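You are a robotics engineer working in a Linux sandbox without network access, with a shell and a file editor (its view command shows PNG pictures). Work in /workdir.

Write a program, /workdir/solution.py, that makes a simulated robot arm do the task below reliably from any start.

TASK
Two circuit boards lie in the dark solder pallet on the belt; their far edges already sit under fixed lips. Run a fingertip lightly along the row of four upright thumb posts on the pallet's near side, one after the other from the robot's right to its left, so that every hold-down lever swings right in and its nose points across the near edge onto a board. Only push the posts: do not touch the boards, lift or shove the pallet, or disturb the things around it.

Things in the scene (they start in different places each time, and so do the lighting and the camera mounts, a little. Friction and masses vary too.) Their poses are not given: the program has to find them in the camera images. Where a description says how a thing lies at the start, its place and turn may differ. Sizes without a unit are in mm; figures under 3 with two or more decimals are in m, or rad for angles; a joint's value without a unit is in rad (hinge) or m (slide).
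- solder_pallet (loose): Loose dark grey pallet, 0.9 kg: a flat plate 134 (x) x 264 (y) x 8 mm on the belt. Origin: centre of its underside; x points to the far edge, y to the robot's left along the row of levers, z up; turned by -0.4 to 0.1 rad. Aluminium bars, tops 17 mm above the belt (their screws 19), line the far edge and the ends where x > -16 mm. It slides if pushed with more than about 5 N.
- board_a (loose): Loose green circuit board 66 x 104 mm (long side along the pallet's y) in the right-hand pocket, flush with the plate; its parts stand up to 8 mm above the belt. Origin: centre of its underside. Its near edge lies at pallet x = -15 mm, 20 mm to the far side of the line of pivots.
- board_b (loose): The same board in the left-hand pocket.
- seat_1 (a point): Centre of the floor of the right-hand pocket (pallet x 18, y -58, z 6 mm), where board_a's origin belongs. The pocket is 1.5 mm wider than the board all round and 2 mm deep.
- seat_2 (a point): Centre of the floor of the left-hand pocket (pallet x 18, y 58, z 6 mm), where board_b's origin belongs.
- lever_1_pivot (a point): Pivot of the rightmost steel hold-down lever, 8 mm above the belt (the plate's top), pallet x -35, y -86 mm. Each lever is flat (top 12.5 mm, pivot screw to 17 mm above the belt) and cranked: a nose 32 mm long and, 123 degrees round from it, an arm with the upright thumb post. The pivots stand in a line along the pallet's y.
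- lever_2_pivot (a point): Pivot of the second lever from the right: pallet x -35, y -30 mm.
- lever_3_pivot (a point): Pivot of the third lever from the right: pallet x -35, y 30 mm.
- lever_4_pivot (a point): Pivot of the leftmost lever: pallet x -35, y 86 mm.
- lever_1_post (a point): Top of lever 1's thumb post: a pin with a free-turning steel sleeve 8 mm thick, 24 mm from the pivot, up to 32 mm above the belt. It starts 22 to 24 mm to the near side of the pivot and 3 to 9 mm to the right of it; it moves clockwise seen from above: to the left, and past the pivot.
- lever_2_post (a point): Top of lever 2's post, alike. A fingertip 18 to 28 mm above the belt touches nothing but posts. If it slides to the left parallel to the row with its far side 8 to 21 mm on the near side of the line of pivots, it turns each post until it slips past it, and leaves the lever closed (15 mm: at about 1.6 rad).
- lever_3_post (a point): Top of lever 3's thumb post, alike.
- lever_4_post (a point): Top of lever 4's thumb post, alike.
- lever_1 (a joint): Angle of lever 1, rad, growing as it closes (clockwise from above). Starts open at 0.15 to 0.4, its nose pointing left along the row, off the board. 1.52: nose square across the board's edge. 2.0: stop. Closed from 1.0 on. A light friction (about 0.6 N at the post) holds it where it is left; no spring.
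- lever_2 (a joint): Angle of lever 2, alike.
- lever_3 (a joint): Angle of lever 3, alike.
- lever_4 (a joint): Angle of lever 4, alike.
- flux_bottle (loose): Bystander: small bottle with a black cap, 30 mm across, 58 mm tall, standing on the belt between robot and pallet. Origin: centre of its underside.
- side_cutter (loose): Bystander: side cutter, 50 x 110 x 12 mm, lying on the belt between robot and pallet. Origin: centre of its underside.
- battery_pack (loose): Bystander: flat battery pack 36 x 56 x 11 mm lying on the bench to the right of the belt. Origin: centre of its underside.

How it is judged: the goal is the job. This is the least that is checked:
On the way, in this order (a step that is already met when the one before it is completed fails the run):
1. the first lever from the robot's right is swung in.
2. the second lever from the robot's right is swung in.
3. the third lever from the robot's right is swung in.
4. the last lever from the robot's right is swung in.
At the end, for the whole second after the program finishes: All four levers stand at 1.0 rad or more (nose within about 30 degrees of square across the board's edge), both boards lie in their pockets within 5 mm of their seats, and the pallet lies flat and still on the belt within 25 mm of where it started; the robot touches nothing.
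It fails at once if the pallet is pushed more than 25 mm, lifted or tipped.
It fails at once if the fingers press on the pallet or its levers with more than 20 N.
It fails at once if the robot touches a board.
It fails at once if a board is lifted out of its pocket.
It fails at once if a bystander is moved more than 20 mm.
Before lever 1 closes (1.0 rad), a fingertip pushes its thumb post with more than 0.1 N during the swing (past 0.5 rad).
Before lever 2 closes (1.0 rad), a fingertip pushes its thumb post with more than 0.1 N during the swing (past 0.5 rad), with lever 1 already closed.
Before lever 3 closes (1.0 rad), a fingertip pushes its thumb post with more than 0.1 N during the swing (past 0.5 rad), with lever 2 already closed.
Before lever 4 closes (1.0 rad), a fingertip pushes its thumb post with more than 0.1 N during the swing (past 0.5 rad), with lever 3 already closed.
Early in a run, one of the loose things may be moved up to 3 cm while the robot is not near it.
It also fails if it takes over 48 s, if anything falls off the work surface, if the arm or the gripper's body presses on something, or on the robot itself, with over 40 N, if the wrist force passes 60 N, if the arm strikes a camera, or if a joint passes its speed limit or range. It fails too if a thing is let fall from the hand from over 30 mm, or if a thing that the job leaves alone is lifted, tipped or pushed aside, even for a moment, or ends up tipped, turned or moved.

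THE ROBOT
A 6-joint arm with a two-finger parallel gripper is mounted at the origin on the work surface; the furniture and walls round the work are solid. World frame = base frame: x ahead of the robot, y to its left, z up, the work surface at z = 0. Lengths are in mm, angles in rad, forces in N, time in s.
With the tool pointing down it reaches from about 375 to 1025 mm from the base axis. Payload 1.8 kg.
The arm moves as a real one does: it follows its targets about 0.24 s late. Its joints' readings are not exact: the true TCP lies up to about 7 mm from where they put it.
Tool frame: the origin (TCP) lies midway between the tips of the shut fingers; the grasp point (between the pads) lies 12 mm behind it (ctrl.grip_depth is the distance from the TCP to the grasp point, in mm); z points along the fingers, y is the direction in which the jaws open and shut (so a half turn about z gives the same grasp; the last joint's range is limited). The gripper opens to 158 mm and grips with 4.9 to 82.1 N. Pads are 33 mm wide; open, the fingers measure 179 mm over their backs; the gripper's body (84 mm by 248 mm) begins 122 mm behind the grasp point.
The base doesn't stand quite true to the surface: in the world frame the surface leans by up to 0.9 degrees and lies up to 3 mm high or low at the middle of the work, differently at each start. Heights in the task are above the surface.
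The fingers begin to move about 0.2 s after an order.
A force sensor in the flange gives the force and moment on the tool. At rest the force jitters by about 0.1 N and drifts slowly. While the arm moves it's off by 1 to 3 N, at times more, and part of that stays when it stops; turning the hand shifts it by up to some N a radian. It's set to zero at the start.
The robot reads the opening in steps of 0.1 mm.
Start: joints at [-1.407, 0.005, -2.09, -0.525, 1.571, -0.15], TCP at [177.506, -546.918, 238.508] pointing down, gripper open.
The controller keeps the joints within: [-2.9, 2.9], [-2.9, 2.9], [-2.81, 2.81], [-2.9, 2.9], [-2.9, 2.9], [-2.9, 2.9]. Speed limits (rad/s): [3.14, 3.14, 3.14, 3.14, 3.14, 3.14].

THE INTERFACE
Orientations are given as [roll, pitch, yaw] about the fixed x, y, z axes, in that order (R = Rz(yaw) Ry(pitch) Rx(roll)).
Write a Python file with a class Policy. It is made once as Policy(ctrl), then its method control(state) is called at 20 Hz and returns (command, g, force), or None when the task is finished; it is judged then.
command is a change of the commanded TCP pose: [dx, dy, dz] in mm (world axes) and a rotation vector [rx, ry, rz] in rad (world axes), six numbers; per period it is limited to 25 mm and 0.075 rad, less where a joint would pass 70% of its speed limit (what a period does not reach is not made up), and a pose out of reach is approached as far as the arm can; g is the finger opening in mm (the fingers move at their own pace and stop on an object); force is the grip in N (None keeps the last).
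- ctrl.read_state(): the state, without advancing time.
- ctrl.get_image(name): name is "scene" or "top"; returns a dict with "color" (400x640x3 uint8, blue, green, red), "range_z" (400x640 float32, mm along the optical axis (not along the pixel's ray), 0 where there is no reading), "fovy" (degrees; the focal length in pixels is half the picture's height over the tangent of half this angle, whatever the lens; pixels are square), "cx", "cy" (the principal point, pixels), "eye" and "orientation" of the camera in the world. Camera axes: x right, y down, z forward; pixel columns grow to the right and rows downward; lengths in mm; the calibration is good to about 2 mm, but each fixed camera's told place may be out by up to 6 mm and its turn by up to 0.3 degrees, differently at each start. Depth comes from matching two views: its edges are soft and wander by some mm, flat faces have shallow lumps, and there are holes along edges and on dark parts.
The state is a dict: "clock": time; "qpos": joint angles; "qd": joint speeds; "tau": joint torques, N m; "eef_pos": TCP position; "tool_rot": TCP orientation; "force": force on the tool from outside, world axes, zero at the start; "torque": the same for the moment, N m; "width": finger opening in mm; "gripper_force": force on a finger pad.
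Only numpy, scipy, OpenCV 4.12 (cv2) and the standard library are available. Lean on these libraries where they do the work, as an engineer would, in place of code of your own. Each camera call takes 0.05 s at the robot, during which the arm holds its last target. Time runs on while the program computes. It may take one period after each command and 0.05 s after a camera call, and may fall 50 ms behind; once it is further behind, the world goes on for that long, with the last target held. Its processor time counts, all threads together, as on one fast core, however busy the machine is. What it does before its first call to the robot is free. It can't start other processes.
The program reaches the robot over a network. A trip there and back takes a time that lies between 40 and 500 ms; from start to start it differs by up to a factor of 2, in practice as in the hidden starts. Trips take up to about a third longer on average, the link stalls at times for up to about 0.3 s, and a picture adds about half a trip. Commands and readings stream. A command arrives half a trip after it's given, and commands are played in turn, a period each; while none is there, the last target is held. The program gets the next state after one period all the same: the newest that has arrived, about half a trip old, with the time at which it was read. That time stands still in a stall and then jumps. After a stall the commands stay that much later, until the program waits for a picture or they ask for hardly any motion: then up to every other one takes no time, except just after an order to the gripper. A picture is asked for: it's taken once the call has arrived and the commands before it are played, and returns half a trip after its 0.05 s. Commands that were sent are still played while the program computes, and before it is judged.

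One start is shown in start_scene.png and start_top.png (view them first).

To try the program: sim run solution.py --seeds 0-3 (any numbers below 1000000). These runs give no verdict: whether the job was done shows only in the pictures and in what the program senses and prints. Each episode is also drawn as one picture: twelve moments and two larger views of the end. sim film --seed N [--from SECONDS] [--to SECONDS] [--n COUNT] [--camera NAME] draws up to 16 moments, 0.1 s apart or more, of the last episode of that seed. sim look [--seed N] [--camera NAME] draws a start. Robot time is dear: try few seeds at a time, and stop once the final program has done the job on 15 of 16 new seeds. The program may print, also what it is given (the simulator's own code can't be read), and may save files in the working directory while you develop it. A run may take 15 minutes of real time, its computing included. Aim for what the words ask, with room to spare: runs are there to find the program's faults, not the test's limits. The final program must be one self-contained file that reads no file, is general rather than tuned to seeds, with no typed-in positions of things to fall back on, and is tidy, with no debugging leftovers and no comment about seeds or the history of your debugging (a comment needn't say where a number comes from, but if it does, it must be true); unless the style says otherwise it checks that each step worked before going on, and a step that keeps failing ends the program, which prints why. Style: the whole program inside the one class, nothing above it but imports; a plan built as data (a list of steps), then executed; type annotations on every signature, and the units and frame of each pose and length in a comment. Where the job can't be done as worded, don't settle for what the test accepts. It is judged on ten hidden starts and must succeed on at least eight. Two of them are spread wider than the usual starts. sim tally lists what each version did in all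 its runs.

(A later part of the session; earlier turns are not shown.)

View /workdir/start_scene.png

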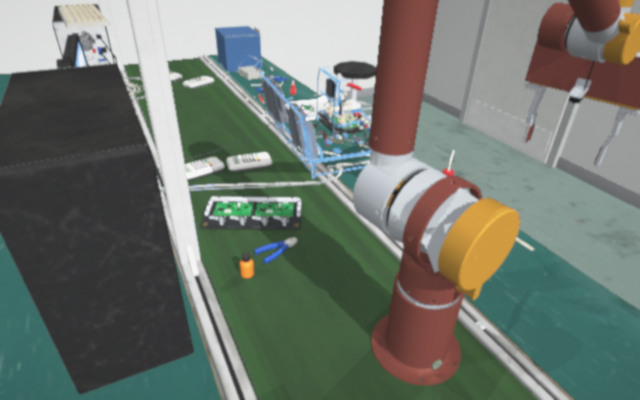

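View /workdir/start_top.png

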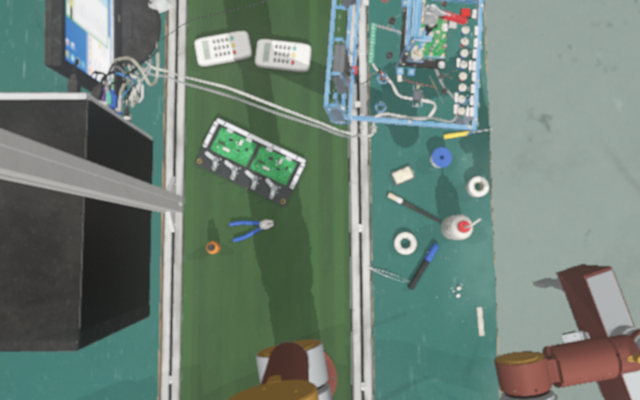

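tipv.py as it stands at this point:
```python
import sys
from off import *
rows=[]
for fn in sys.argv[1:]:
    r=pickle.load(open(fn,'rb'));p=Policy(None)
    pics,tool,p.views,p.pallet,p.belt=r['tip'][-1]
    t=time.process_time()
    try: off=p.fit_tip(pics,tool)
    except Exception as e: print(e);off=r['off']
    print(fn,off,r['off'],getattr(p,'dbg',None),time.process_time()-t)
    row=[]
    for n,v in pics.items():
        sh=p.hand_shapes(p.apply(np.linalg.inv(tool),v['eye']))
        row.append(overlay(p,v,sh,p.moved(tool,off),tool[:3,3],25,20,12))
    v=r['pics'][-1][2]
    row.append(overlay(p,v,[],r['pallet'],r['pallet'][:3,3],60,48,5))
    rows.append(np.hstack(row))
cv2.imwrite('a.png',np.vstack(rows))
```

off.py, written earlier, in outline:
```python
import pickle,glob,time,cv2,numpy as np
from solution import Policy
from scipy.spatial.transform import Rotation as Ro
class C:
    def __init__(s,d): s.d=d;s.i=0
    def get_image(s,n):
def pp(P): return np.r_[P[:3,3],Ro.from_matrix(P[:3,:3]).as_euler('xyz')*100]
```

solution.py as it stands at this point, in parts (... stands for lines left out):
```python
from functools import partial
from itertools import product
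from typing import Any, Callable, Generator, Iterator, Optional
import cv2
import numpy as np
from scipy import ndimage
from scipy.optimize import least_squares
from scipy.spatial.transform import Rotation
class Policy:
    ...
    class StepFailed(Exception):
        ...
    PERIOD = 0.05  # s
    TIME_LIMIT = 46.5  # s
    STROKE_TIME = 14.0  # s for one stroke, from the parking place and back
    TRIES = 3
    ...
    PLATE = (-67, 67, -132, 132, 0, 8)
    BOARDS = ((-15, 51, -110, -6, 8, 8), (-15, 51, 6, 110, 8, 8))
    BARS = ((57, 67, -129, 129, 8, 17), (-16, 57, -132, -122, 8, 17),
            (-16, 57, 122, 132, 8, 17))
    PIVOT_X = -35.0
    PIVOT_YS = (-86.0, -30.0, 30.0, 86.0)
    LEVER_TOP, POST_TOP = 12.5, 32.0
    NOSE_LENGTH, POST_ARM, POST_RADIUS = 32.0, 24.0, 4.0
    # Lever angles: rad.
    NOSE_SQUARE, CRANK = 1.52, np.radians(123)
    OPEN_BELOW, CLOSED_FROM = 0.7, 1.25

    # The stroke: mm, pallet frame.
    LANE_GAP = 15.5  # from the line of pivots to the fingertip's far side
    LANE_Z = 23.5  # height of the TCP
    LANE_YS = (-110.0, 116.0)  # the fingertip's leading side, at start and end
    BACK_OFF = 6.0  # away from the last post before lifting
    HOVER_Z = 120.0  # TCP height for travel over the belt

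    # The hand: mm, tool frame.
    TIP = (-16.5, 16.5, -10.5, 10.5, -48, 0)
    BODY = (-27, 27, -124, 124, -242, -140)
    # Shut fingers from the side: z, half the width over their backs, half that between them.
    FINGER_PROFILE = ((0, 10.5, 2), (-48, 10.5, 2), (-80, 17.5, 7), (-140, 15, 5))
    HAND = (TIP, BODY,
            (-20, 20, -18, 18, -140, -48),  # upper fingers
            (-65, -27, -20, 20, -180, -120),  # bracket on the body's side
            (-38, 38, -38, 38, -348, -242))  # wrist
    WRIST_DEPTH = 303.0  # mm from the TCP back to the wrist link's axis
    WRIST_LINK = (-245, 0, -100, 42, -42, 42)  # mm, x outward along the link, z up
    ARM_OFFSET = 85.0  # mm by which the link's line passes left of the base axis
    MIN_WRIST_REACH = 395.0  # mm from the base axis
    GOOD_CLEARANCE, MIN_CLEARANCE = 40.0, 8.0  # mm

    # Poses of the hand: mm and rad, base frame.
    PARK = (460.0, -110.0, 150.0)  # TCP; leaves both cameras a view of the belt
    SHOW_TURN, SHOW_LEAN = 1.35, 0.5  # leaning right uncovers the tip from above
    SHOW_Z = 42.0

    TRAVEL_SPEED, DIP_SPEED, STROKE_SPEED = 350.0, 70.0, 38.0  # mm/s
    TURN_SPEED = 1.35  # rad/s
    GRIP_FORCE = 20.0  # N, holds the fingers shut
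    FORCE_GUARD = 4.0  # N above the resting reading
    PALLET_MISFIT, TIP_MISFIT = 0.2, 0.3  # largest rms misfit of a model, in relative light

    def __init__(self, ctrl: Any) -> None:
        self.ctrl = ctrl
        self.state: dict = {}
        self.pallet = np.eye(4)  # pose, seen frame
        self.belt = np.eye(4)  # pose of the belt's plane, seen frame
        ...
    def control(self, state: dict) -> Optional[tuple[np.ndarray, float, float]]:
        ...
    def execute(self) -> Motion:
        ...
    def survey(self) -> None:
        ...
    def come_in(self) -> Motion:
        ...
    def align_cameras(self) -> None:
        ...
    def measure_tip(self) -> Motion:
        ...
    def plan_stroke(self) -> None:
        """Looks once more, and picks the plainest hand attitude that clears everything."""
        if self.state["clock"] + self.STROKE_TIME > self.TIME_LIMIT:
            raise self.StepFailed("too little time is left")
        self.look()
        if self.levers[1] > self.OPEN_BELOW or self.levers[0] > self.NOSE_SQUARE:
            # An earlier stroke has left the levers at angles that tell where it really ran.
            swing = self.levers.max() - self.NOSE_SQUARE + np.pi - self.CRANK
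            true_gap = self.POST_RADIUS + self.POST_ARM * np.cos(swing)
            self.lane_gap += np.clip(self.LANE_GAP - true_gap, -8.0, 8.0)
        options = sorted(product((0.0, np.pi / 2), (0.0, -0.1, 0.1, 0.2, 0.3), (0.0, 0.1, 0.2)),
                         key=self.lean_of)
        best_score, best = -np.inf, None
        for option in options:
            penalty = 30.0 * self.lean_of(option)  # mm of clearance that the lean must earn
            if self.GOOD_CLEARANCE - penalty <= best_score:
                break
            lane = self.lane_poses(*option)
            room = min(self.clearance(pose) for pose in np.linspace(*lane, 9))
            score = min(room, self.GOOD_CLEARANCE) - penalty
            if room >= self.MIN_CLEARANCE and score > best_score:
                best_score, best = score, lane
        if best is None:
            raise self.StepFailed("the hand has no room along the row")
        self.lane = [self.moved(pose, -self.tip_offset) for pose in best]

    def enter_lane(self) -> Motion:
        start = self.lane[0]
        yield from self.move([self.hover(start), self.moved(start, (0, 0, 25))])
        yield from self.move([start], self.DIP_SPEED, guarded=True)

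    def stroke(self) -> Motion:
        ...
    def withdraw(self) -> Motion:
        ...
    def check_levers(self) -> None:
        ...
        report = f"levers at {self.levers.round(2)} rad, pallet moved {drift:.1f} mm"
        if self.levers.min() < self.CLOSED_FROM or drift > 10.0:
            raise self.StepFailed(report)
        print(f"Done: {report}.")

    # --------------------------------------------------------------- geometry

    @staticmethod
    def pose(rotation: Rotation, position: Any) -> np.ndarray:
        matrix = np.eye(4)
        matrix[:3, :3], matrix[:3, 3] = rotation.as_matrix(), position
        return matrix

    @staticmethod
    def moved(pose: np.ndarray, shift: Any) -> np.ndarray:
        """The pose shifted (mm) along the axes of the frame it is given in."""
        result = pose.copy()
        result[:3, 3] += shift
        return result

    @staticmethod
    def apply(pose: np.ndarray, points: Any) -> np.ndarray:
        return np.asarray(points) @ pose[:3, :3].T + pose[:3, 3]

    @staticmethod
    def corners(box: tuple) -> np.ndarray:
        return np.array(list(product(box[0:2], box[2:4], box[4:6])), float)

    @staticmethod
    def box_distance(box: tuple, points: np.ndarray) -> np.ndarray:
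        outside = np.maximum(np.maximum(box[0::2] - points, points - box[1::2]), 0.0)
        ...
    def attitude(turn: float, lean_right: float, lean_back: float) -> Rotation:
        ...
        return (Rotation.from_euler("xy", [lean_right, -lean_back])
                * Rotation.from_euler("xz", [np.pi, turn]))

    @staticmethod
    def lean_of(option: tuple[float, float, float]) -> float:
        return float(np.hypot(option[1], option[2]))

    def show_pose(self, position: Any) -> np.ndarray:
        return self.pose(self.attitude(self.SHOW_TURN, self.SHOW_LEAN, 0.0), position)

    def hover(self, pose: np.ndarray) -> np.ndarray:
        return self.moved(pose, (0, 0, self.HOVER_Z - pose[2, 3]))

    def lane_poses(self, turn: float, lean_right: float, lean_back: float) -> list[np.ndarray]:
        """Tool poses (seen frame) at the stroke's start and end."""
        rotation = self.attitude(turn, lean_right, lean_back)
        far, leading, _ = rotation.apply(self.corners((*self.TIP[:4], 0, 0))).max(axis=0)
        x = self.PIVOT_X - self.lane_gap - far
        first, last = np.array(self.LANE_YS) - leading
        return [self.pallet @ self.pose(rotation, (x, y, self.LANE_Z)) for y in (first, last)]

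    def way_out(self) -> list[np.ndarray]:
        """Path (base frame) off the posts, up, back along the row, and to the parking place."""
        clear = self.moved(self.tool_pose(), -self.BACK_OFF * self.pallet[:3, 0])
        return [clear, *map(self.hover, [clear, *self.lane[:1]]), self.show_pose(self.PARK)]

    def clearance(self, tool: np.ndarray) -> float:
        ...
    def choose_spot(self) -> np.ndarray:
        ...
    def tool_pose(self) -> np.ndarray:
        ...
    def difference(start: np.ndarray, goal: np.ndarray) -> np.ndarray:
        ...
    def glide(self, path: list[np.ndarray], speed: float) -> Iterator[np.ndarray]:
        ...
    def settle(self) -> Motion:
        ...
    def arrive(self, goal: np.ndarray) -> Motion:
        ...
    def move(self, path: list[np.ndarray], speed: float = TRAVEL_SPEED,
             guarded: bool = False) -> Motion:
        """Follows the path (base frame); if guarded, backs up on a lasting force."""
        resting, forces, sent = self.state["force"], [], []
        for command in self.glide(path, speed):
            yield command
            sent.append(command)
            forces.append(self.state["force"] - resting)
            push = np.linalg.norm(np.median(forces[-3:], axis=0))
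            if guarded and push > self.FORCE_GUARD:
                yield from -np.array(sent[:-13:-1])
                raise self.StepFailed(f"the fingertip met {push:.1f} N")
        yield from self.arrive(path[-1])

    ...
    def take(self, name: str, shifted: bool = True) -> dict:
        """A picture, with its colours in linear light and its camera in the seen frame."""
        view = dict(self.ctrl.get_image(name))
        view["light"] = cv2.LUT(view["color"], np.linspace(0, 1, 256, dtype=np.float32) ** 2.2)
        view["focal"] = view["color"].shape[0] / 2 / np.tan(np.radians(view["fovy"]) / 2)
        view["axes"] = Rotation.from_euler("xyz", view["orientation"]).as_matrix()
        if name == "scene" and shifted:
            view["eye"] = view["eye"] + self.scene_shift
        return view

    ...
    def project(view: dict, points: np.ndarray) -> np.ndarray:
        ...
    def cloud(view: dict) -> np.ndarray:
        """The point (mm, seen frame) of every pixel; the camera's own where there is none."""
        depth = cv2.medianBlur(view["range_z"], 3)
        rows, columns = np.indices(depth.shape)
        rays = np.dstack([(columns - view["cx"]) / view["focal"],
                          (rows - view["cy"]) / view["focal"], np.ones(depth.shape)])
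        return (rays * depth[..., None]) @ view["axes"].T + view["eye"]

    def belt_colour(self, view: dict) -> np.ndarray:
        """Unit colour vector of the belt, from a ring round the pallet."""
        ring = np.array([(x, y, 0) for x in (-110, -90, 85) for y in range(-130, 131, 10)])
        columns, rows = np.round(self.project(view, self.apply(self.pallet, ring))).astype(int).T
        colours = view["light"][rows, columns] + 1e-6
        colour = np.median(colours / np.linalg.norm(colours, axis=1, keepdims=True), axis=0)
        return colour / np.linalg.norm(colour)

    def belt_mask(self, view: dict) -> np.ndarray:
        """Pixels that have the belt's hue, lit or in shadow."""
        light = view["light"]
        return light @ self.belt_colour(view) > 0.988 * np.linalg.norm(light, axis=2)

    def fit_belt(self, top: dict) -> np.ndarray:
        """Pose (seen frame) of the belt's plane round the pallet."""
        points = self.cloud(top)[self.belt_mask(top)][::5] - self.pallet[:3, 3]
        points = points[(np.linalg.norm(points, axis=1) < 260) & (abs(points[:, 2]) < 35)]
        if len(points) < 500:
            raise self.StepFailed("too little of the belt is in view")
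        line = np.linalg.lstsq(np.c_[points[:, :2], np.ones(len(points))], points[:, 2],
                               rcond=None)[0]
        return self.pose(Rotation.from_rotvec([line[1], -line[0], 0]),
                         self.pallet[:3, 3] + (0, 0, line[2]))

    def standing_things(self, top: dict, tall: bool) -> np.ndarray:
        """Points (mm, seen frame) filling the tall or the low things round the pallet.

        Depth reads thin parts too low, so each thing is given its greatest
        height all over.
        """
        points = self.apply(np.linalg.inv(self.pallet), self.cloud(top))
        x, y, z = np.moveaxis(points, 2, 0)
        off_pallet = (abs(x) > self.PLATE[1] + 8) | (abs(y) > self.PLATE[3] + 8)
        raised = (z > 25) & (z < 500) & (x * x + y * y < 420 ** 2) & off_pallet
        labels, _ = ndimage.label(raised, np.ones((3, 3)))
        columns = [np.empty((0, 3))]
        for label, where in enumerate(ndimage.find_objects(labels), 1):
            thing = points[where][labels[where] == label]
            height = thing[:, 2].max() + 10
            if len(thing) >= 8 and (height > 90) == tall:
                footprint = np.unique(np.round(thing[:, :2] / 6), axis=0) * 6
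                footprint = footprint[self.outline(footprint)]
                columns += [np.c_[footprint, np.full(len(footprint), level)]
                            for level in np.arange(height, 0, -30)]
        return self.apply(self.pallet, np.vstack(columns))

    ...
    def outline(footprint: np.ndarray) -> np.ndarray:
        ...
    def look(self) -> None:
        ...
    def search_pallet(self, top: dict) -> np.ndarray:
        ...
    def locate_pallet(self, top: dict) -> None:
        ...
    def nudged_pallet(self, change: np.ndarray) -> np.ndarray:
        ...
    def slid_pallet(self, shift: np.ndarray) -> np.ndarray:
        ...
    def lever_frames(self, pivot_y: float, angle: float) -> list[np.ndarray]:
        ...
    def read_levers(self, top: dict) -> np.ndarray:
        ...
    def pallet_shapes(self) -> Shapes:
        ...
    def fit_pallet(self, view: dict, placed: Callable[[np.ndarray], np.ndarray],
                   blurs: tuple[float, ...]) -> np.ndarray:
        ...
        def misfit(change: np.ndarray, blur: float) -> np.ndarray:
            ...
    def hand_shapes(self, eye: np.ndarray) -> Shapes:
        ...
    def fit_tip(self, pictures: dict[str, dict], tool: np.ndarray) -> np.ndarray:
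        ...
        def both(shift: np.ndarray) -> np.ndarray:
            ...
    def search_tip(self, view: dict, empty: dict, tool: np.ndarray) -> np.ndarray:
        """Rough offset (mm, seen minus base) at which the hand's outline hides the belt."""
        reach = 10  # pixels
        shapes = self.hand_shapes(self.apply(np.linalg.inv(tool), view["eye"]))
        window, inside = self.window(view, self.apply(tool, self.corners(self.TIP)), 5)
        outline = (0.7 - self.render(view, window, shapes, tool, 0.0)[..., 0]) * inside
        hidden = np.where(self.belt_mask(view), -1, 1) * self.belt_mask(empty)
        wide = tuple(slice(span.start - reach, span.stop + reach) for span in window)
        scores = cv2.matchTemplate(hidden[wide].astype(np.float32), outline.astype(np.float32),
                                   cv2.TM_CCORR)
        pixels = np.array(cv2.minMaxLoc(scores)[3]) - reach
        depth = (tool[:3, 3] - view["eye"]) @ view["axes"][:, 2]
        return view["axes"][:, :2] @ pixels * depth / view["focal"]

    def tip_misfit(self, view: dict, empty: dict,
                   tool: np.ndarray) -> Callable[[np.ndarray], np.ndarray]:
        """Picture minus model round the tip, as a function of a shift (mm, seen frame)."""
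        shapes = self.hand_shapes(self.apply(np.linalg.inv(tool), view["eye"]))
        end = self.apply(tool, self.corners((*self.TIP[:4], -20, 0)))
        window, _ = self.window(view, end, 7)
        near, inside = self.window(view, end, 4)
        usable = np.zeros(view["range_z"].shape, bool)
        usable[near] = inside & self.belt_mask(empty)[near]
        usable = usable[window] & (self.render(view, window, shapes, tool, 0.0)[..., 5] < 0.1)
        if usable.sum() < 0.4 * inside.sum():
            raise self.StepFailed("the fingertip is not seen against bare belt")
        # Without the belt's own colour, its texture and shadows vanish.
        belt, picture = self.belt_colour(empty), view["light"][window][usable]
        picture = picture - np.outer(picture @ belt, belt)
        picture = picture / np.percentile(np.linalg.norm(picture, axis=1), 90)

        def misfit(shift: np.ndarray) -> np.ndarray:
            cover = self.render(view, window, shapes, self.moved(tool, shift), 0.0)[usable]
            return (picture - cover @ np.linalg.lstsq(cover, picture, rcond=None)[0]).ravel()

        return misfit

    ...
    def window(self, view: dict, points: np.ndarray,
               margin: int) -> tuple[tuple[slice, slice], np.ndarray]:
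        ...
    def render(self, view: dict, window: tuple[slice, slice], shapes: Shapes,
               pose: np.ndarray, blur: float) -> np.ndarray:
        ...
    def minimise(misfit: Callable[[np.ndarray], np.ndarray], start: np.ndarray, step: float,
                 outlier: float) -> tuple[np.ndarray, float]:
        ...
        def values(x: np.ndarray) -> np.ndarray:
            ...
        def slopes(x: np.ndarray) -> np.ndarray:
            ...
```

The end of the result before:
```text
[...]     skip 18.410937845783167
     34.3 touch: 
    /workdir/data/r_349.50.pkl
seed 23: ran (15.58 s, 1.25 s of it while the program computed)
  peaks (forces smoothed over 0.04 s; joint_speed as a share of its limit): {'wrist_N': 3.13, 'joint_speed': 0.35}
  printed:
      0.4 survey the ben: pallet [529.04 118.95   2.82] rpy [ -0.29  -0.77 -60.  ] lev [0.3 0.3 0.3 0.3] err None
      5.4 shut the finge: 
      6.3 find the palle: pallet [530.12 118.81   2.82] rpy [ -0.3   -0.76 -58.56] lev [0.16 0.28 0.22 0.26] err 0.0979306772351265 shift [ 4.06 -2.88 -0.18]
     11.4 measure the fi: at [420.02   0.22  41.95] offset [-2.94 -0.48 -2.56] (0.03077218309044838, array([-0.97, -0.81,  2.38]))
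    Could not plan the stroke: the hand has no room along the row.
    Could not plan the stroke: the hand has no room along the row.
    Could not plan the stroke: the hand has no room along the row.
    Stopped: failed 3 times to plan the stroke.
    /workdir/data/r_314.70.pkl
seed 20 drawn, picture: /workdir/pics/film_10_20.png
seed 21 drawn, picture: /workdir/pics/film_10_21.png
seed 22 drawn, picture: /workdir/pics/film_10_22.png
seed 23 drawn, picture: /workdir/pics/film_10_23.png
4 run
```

```bash
cd /workdir; python3 tipv.py data/r_332.83.pkl data/r_356.24.pkl data/r_349.50.pkl data/r_314.70.pkl
cat > room.py <<'E'
import sys
from off import *
from itertools import product
def load(fn):
    r=pickle.load(open(fn,'rb'));tops=[v for c,n,v in r['pics'] if n=='top']
    p=Policy(C({'top':tops[0]}));p.survey();p.ctrl=C({'top':tops[2]});p.look();return p,r
if __name__=='__main__':
  p,r=load(sys.argv[1])
  for o in product((0,np.pi/2),(0,-.1,.1,.2,.3),(0,.1,.2)):
    L=p.lane_poses(*o);print(np.array(o),[round(p.clearance(q)) for q in np.linspace(*L,9)],np.hypot(*p.apply(L[0],(0,0,-303))[:2]).round())
  im=p.views['top']['color'].copy();im=cv2.resize(im,None,fx=2.5,fy=2.5)
  q=p.obstacles*(1,1,0)
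  for u in p.project(p.views['top'],q): cv2.circle(im,tuple(((u+.5)*2.5).astype(int).tolist()),2,(0,0,255),-1)
  cv2.imwrite('b.png',im)
E
python3 room.py data/r_314.70.pkl
```

View /workdir/a.png

View /workdir/b.png

```text
data/r_332.83.pkl [-5.73 -1.72 -2.75] [-5.73 -1.72 -2.75] (0.05434335023164749, array([-1.22,  2.62,  2.08])) 0.16650919500000017
the fingertip does not match its model
data/r_356.24.pkl [0. 0. 0.] [0. 0. 0.] (0.05821029096841812, array([-7.22, 12.21, 15.14])) 0.27103674
data/r_349.50.pkl [-5.59  0.19  1.79] [-5.59  0.19  1.79] (0.03532581403851509, array([ 0.22, -1.14,  0.83])) 0.1509806880000002
data/r_314.70.pkl [-2.94 -0.48 -2.56] [-2.94 -0.48 -2.56] (0.03077218309044838, array([-0.97, -0.81,  2.38])) 0.1856628699999998
[0 0 0] [0, 8, 28, 49, 60, 49, 49, 34, 18] 410.0
[0.  0.  0.1] [0, 0, 7, 30, 39, 27, 26, 18, 6] 388.0
[0.  0.  0.2] [0, 0, 0, 13, 18, 8, 5, 1, 0] 368.0
[ 0.  -0.1  0. ] [9, 23, 38, 62, 50, 49, 43, 21, 1] 431.0
[ 0.  -0.1  0.1] [0, 9, 32, 40, 29, 27, 16, 4, 0] 410.0
[ 0.  -0.1  0.2] [0, 0, 15, 19, 12, 4, 0, 0, 0] 391.0
[0.  0.1 0. ] [0, 0, 6, 26, 48, 53, 49, 44, 25] 391.0
[0.  0.1 0.1] [0, 0, 0, 6, 29, 36, 24, 24, 14] 368.0
[0.  0.1 0.2] [0, 0, 0, 0, 12, 12, 4, 4, 4] 346.0
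[0.  0.2 0. ] [0, 0, 0, 5, 25, 47, 50, 49, 31] 373.0
[0.  0.2 0.1] [0, 0, 0, 0, 5, 28, 33, 24, 24] 349.0
[0.  0.2 0.2] [0, 0, 0, 0, 0, 11, 10, 0, 0] 326.0
[0.  0.3 0. ] [0, 0, 0, 0, 5, 25, 46, 49, 40] 357.0
[0.  0.3 0.1] [0, 0, 0, 0, 0, 5, 27, 29, 24] 333.0
[0.  0.3 0.2] [0, 0, 0, 0, 0, 0, 11, 10, 0] 309.0
[1.57 0.   0.  ] [0, 8, 28, 49, 71, 62, 34, 6, 0] 411.0
[1.57 0.   0.1 ] [0, 0, 7, 29, 52, 62, 34, 6, 0] 388.0
[1.57 0.   0.2 ] [0, 0, 0, 11, 35, 55, 30, 6, 0] 367.0
[ 1.57 -0.1   0.  ] [9, 29, 38, 59, 67, 39, 12, 0, 0] 431.0
[ 1.57 -0.1   0.1 ] [0, 8, 31, 54, 66, 39, 11, 0, 0] 410.0
[ 1.57 -0.1   0.2 ] [0, 0, 13, 37, 50, 27, 6, 0, 0] 390.0
[1.57 0.1  0.  ] [0, 0, 7, 26, 47, 69, 49, 21, 0] 392.0
[1.57 0.1  0.1 ] [0, 0, 0, 5, 28, 51, 48, 20, 0] 368.0
[1.57 0.1  0.2 ] [0, 0, 0, 0, 10, 34, 49, 21, 0] 346.0
[1.57 0.2  0.  ] [0, 0, 0, 6, 25, 46, 64, 36, 8] 375.0
[1.57 0.2  0.1 ] [0, 0, 0, 0, 4, 27, 50, 34, 7] 350.0
[1.57 0.2  0.2 ] [0, 0, 0, 0, 0, 9, 33, 34, 7] 327.0
[1.57 0.3  0.  ] [0, 0, 0, 0, 5, 25, 46, 50, 23] 360.0
[1.57 0.3  0.1 ] [0, 0, 0, 0, 0, 4, 26, 48, 20] 334.0
[1.57 0.3  0.2 ] [0, 0, 0, 0, 0, 0, 9, 33, 21] 310.0
```

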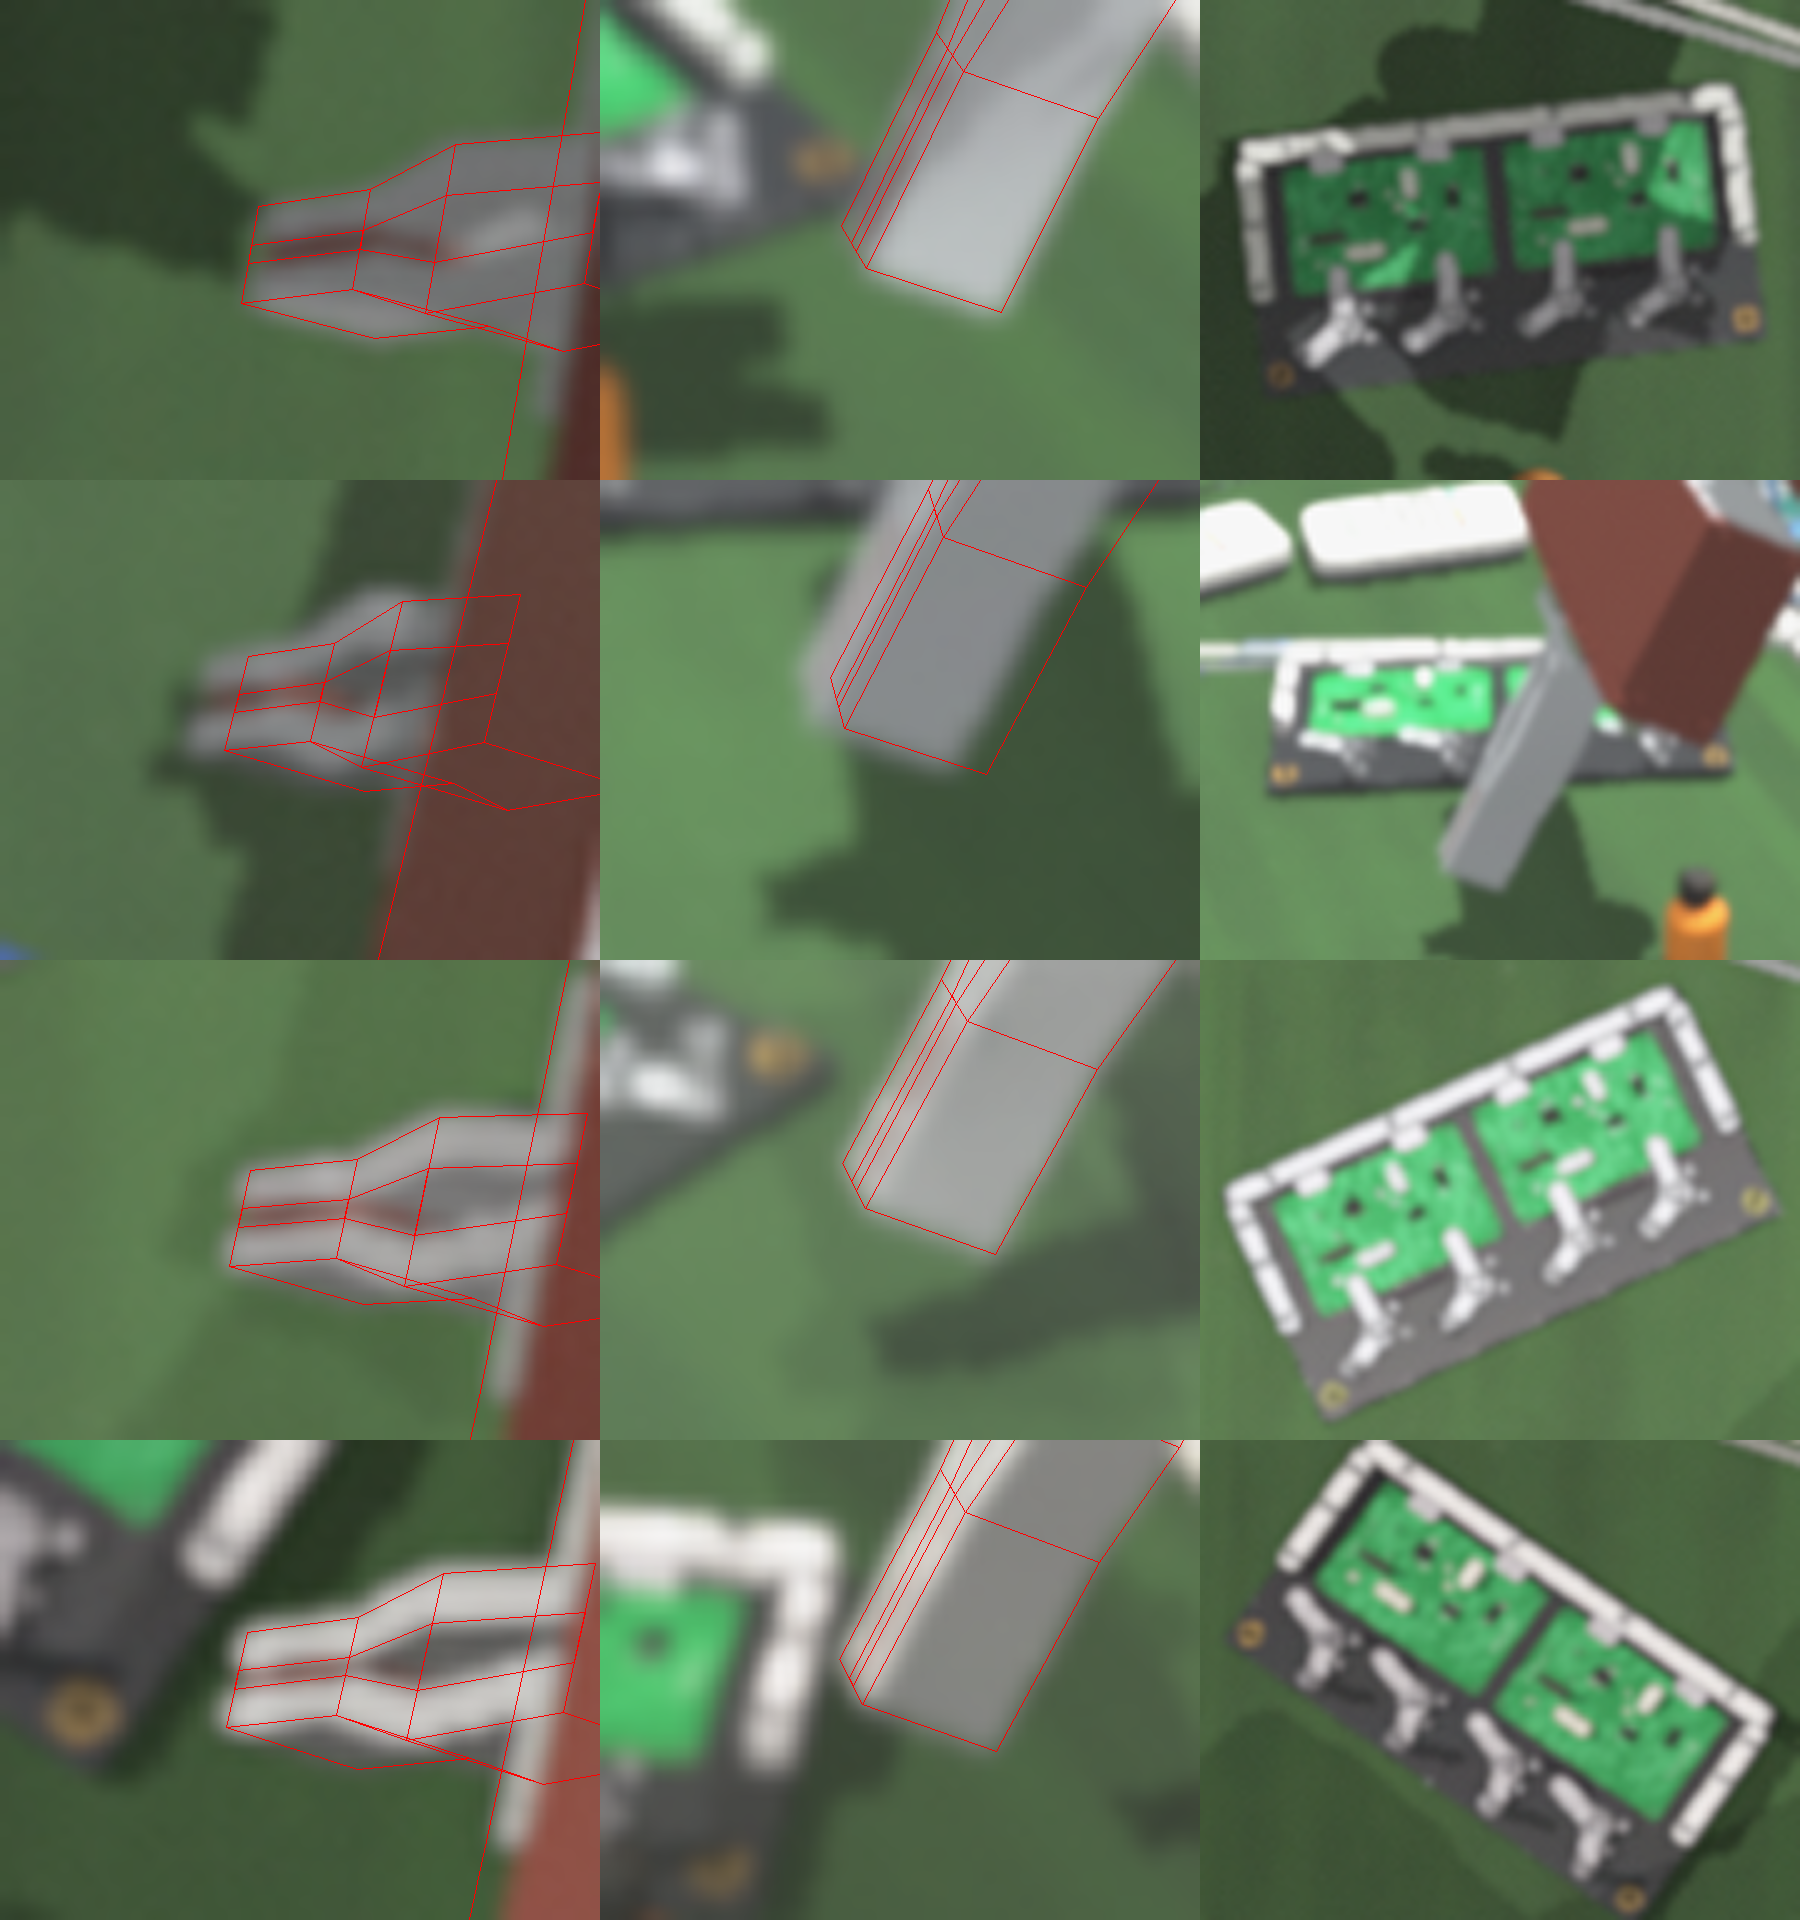

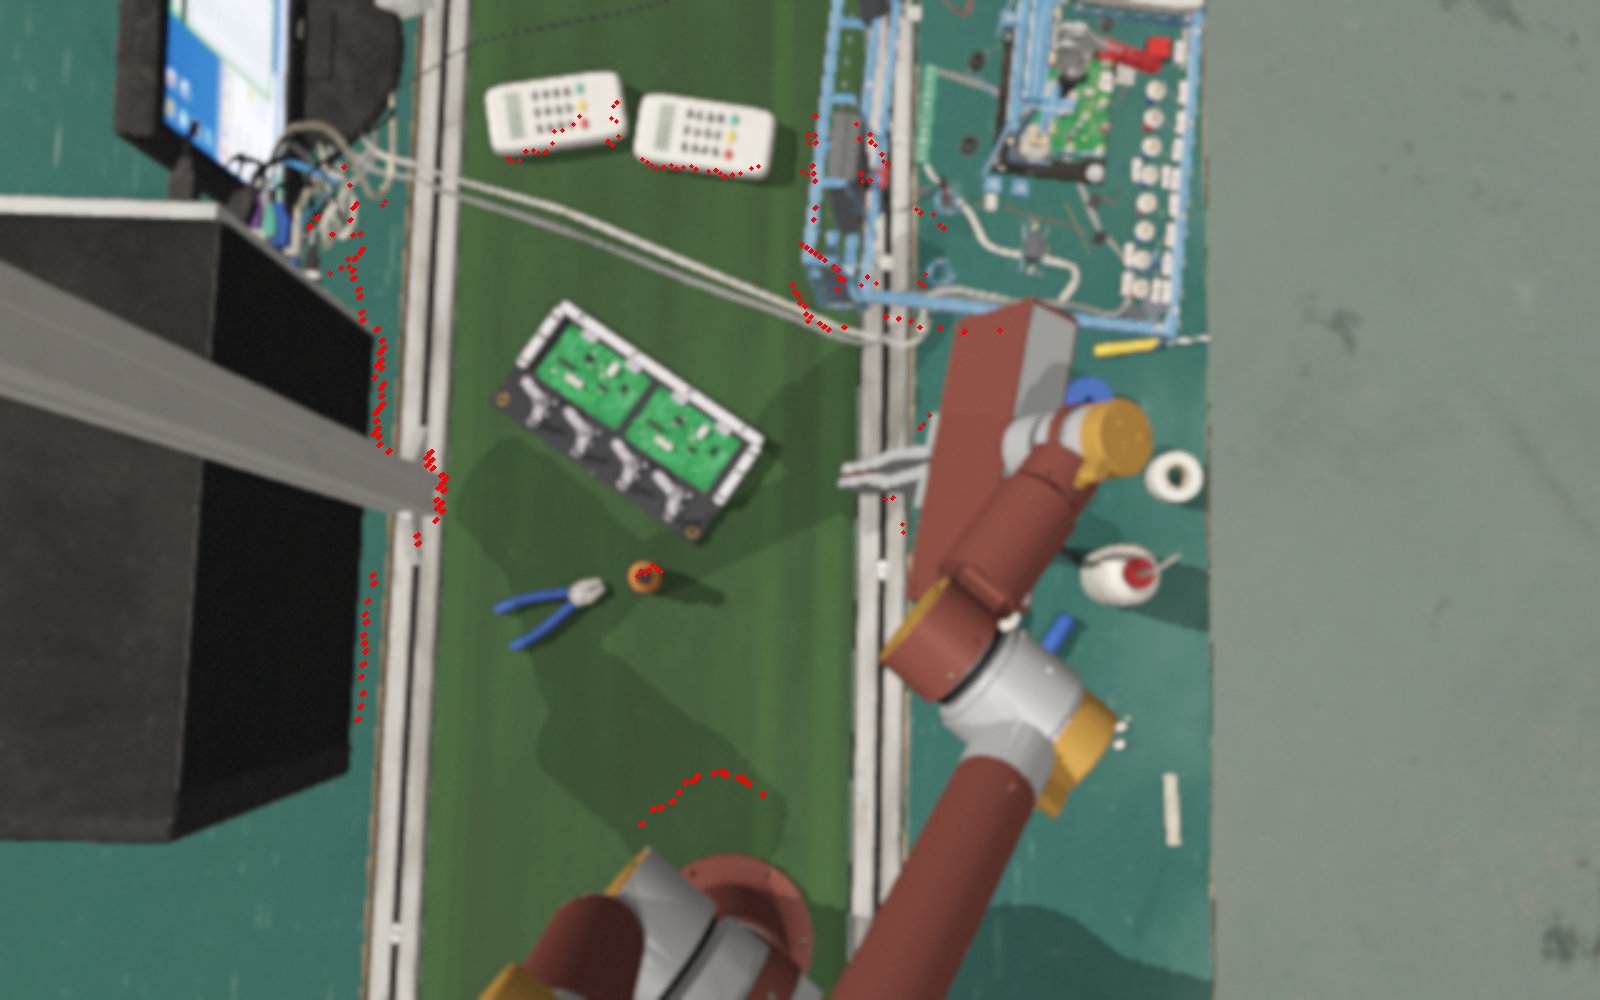

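```bash
cd /workdir; cat > m.py <<'E'
import sys
from off import *
rows=[]
for fn in sys.argv[1:]:
    r=pickle.load(open(fn,'rb'));p=Policy(None)
    pics,tool,p.views,p.pallet,p.belt=r['tip'][-1]
    row=[]
    for n,v in pics.items():
        u=p.project(v,tool[:3,3]).round().astype(int);w=np.s_[u[1]-30:u[1]+30,u[0]-30:u[0]+30]
        print(n,p.search_tip(v,p.views[n],tool),p.belt_colour(v),p.belt_colour(p.views[n]))
        for im in (v,p.views[n]):
            l=im['light'];a=np.degrees(np.arccos(np.clip(l@p.belt_colour(im)/(np.linalg.norm(l,axis=2)+1e-9),0,1)))
            row.append(cv2.resize(cv2.applyColorMap(np.clip(a[w]*8,0,255).astype(np.uint8),cv2.COLORMAP_JET),None,fx=6,fy=6,interpolation=0))
    rows.append(np.hstack(row))
cv2.imwrite('a.png',np.vstack(rows))
E
python3 m.py data/r_356.24.pkl data/r_332.83.pkl data/r_314.70.pkl
```

View /workdir/a.png

```text
top [  2.96 -17.92   0.44] [0.43 0.66 0.62] [0.37 0.82 0.44]
scene [ 1.83  7.41 -2.27] [0.34 0.83 0.44] [0.34 0.84 0.41]
top [-5.17 -5.   -0.38] [0.35 0.83 0.44] [0.34 0.83 0.44]
scene [-4.61 -3.42 -4.49] [0.41 0.78 0.47] [0.39 0.8  0.45]
top [-2.54 -0.06 -0.29] [0.32 0.84 0.44] [0.32 0.84 0.44]
scene [-2.55  1.12 -4.33] [0.36 0.81 0.47] [0.36 0.81 0.46]
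```

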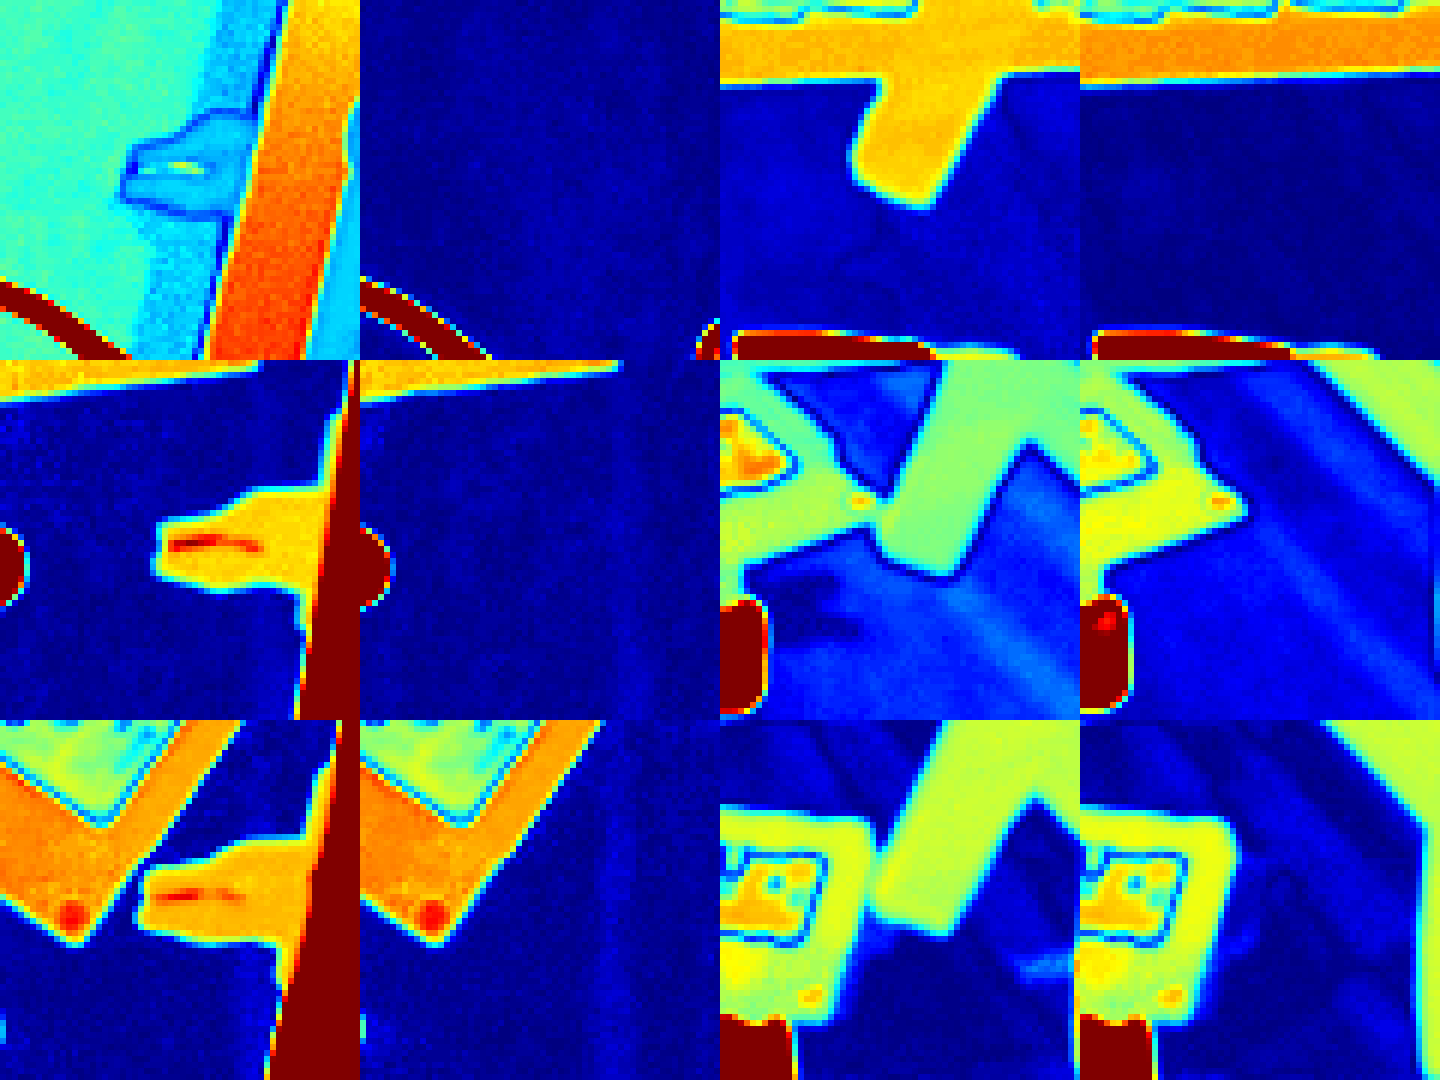

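```bash
cd /workdir; python3 - <<'E'
s=open('solution.py').read()
def rep(a,b):
    global s
    assert s.count(a)==1,(a,s.count(a)); s=s.replace(a,b)
a=s.index('        options = sorted(');b=s.index('    def enter_lane')
s=s[:a]+'''        best_score, best = -np.inf, None
        for option in sorted(product(*self.ATTITUDES), key=self.lean_cost):
            cost = self.lean_cost(option)
            if self.GOOD_CLEARANCE - cost <= best_score:
                break
            turn, back, first, last = option
            stations = [self.lane_pose(y, self.attitude(turn, right, back)) for y, right in
                        np.linspace((self.LANE_YS[0], first), (self.LANE_YS[1], last), 8)]
            room = min(self.GOOD_CLEARANCE, *map(self.clearance, stations))
            if room >= self.MIN_CLEARANCE and room - cost > best_score:
                best_score, best = room - cost, (stations[0], stations[-1])
        if best is None:
            raise self.StepFailed("the hand has no room along the row")
        self.lane = [self.moved(pose, -self.tip_offset) for pose in best]

'''+s[b:]
a=s.index('    @staticmethod\n    def lean_of');b=s.index('    def show_pose')
s=s[:a]+'''    @staticmethod
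    def lean_cost(option: tuple[float, float, float, float]) -> float:
        """The clearance (mm) that an option of ATTITUDES must gain to be worth its leans."""
        return 30.0 * float(np.linalg.norm(option[1:]))

'''+s[b:]
a=s.index('    def lane_poses');b=s.index('    def way_out')
s=s[:a]+'''    def lane_pose(self, y: float, attitude: Rotation) -> np.ndarray:
        """Tool pose (seen frame) in the lane, the tip's leading side at y (mm, pallet frame)."""
        far, leading, _ = attitude.apply(self.corners((*self.TIP[:4], 0, 0))).max(axis=0)
        position = (self.PIVOT_X - self.lane_gap - far, y - leading, self.LANE_Z)
        return self.pallet @ self.pose(attitude, position)

'''+s[b:]
rep('''    HOVER_Z = 120.0''','''    # Choices (rad): turn of the hand, lean back, lean to the right at the start and at the end.
    ATTITUDES = ((0.0, np.pi / 2), (0.0, -0.1, 0.1), (0.0, -0.1, -0.2, 0.1), (0.0, 0.1, 0.2))
    HOVER_Z = 120.0''')
rep("LANE_Z = 23.5","LANE_Z = 23.0")
rep("LANE_GAP = 15.5","LANE_GAP = 15.0")
rep('''        points = self.apply(np.linalg.inv(self.pallet), self.cloud(top))
''','''        cloud = self.cloud(top)
        points = self.apply(np.linalg.inv(self.pallet), cloud)
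''')
rep('''        raised = (z > 25) & (z < 500) & (x * x + y * y < 420 ** 2) & off_pallet
''','''        off_robot = np.hypot(cloud[..., 0], cloud[..., 1]) > self.SHOULDER_RADIUS
        raised = (z > 25) & (z < 500) & (np.hypot(x, y) < 420) & off_pallet & off_robot
''')
rep('''    GOOD_CLEARANCE,''','''    SHOULDER_RADIUS = 260.0  # mm from the base axis: what stands nearer is the robot itself
    GOOD_CLEARANCE,''')
a=s.index('    def belt_colour');b=s.index('    def fit_belt')
s=s[:a]+'''    @staticmethod
    def typical_hue(view: dict, where: Any) -> np.ndarray:
        """Median unit colour vector of some pixels."""
        hue = np.median(view["hue"][where], axis=0)
        return hue / np.linalg.norm(hue)

    def belt_mask(self, view: dict) -> np.ndarray:
        """Pixels with the hue found before and behind the pallet, lit or in shadow."""
        probes = list(product((-170, -140, -110, -85, 115, 145), range(-100, 101, 10), [0]))
        columns, rows = np.round(self.project(view, self.apply(self.pallet, probes))).astype(int).T
        return view["hue"] @ self.typical_hue(view, (rows, columns)) > self.SAME_HUE

'''+s[b:]
rep('''        view["focal"] =''','''        view["hue"] = view["light"] / (np.linalg.norm(view["light"], axis=2, keepdims=True) + 1e-6)
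        view["focal"] =''')
rep('''        hidden = np.where(self.belt_mask(view), -1, 1) * self.belt_mask(empty)
''','''        unchanged = (view["hue"] * empty["hue"]).sum(axis=2) > self.SAME_HUE
        hidden = np.where(unchanged, -1, 1) * self.belt_mask(empty)
''')
rep('''        usable = usable[window] & (''','''        belt = self.typical_hue(empty, usable)
        usable = usable[window] & (''')
rep('''        belt, picture = self.belt_colour(empty), view["light"][window][usable]
''','''        picture = view["light"][window][usable]
''')
rep('''    PALLET_MISFIT, TIP_MISFIT = 0.2, 0.3''','''    SAME_HUE = 0.988  # cosine between two colour vectors
    PALLET_MISFIT, TIP_MISFIT = 0.2, 0.15''')
rep('''        resting, forces, sent = self.state["force"], [], []
''','''        forces, sent = [self.state["force"]] * 30, []
''')
rep('''            forces.append(self.state["force"] - resting)
            push = np.linalg.norm(np.median(forces[-3:], axis=0))
''','''            forces.append(self.state["force"])
            push = np.linalg.norm(np.median(forces[-3:], axis=0) - np.median(forces[-30:], axis=0))
''')
rep("# N above the resting reading","# N of change from the recent readings")
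open('solution.py','w').write(s)
w=open('wrap.txt').read()
w=w.replace("if k!='light'","if k not in('light','hue')").replace("""att {Rotation.from_matrix(s.pallet[:3,:3].T@L[0][:3,:3]).as_euler('xyz')}""","""att {[(s.pallet[:3,:3].T@l[:3,2])[:2] for l in L]} jaw {abs((s.pallet[:3,:3].T@L[0][:3,1])[0]):.0f}""")
open('wrap.txt','w').write(w)
t=open('tipv.py').read()
t=t.replace("    t=time","    for v in [*pics.values(),*p.views.values()]: v['hue']=v['light']/(np.linalg.norm(v['light'],axis=2,keepdims=True)+1e-6)\n    t=time")
open('tipv.py','w').write(t)
E
python3 tipv.py data/r_*.pkl
cat > room.py <<'E'
import sys
from off import *
def load(fn):
    r=pickle.load(open(fn,'rb'));tops=[v for c,n,v in r['pics'] if n=='top']
    p=Policy(C({'top':tops[0]}));p.survey();p.ctrl=C({'top':tops[2]});p.look();return p,r
if __name__=='__main__':
  for fn in glob.glob('data/r_*'):
    p,r=load(fn)
    q=np.array([l[1]['qpos'] for l in r['log']]);print(fn,q.min(0),q.max(0))
  p.look=lambda:None;p.state={'clock':0};p.obstacles=p.furniture
  for x in (490,520,580,640,660):
    for y in (20,60,130,160):
      o=[]
      for yaw in (-.75,-.6,-.3,0,.25,.5):
        p.pallet=p.pose(Ro.from_euler('z',yaw),(x,y,0));t=time.process_time()
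        try:
            p.plan_stroke();L=p.lane;o.append(f"{min(p.clearance(q) for q in np.linspace(*L,15)):4.0f}{'AX'[int(abs((p.pallet[:3,:3].T@L[0][:3,1])[0])>.5)]}{time.process_time()-t:.1f}")
        except Exception as e:o.append('   ---  ')
      print(x,y,*o)
E
python3 room.py
```

```text
data/r_314.70.pkl [-2.95 -0.51 -2.58] [-2.94 -0.48 -2.56] (0.030690567567944527, array([-0.98, -0.84,  2.36])) 0.18632294299999974
data/r_332.83.pkl [-5.74 -1.84 -2.94] [-5.73 -1.72 -2.75] (0.04915289953351021, array([-0.7 ,  0.97,  1.11])) 0.2029923389999997
data/r_349.50.pkl [-5.59  0.19  1.81] [-5.59  0.19  1.79] (0.03485993668437004, array([ 0.23, -1.14,  0.85])) 0.14345286099999965
data/r_355.30.pkl [-8.85  8.05 -1.72] [-2.16  4.57 -3.51] (0.0335986502468586, array([-1.77, -0.36,  5.68])) 0.18678068999999997
data/r_356.24.pkl [-0.29  6.65  3.75] [0. 0. 0.] (0.03954589366912842, array([-0.2 , -1.25,  4.55])) 0.17631852299999995
data/r_355.30.pkl [-1.41 -0.24 -2.63 -1.33  1.57 -2.11] [ 0.2   0.48 -2.1  -0.09  2.07  0.3 ]
data/r_332.83.pkl [-1.41 -0.24 -2.56 -1.56  1.54 -2.1 ] [ 0.28  0.48 -2.09 -0.1   2.   -0.15]
data/r_314.70.pkl [-1.41 -0.24 -2.56 -0.88  1.57 -2.11] [-0.53  0.16 -2.1  -0.08  2.   -0.15]
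data/r_356.24.pkl [-1.41 -0.24 -2.6  -1.21  1.57 -2.11] [-0.19  0.28 -2.1  -0.08  2.06 -0.15]
data/r_349.50.pkl [-1.41 -0.24 -2.57 -1.32  1.57 -2.23] [ 0.23  0.42 -2.09 -0.1   2.   -0.15]
490 20  121A0.1  102A0.1   45A0.0   59A0.0   86A0.0   68A0.0
490 60   84A0.1   75A0.2   88X0.0   86X0.0   50A0.0   71A0.0
490 130   30A0.6   28A0.7   42X0.1   41X0.0   51X0.0   46A0.0
490 160    ---      ---     18X0.8   33X0.6   42X0.1   42A0.1
520 20  121A0.1  108A0.0   58A0.0   59A0.0   77A0.0   38A0.0
520 60   86A0.0   77A0.0   87X0.0   56X0.0   38A0.0   41A0.0
520 130   44A0.1   37A0.6   49X0.4   39X0.0   52X0.0   62X0.0
520 160   22A0.6   13A0.6   22X0.7   33X0.6   48X0.1   51X0.1
580 20  119A0.0  124A0.0   95A0.0   68A0.0   38A0.0   12A0.6
580 60  106A0.0   85A0.0   72A0.0   46A0.1   42A0.0   22X0.8
580 130   46A0.0   43A0.1   39A0.5   47X0.0   53X0.0   43X0.4
580 160   38A0.4   23A0.8    9A0.7   37X0.4   62X0.1   42X0.0
640 20   86A0.0   88A0.0   68A0.0   38A0.0    ---      ---  
640 60  106A0.0  101A0.0   78A0.0   38A0.0   10A0.4    ---  
640 130   38A0.0   43X0.0   41X0.1   49X0.1   33X0.5   27X0.4
640 160   40A0.2   41A0.3   34X0.5   41X0.2   47X0.1   46X0.3
660 20   77A0.0   76A0.0   49A0.0   29A0.8    ---      ---  
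660 60   95A0.0   92A0.0   61A0.0   31A0.7    ---      ---  
660 130   45A0.0   43X0.0   40X0.0   44X0.3   27X0.6   26X0.7
660 160   38A0.4   45X0.6   43X0.1   44X0.1   42X0.1   39X0.1
```

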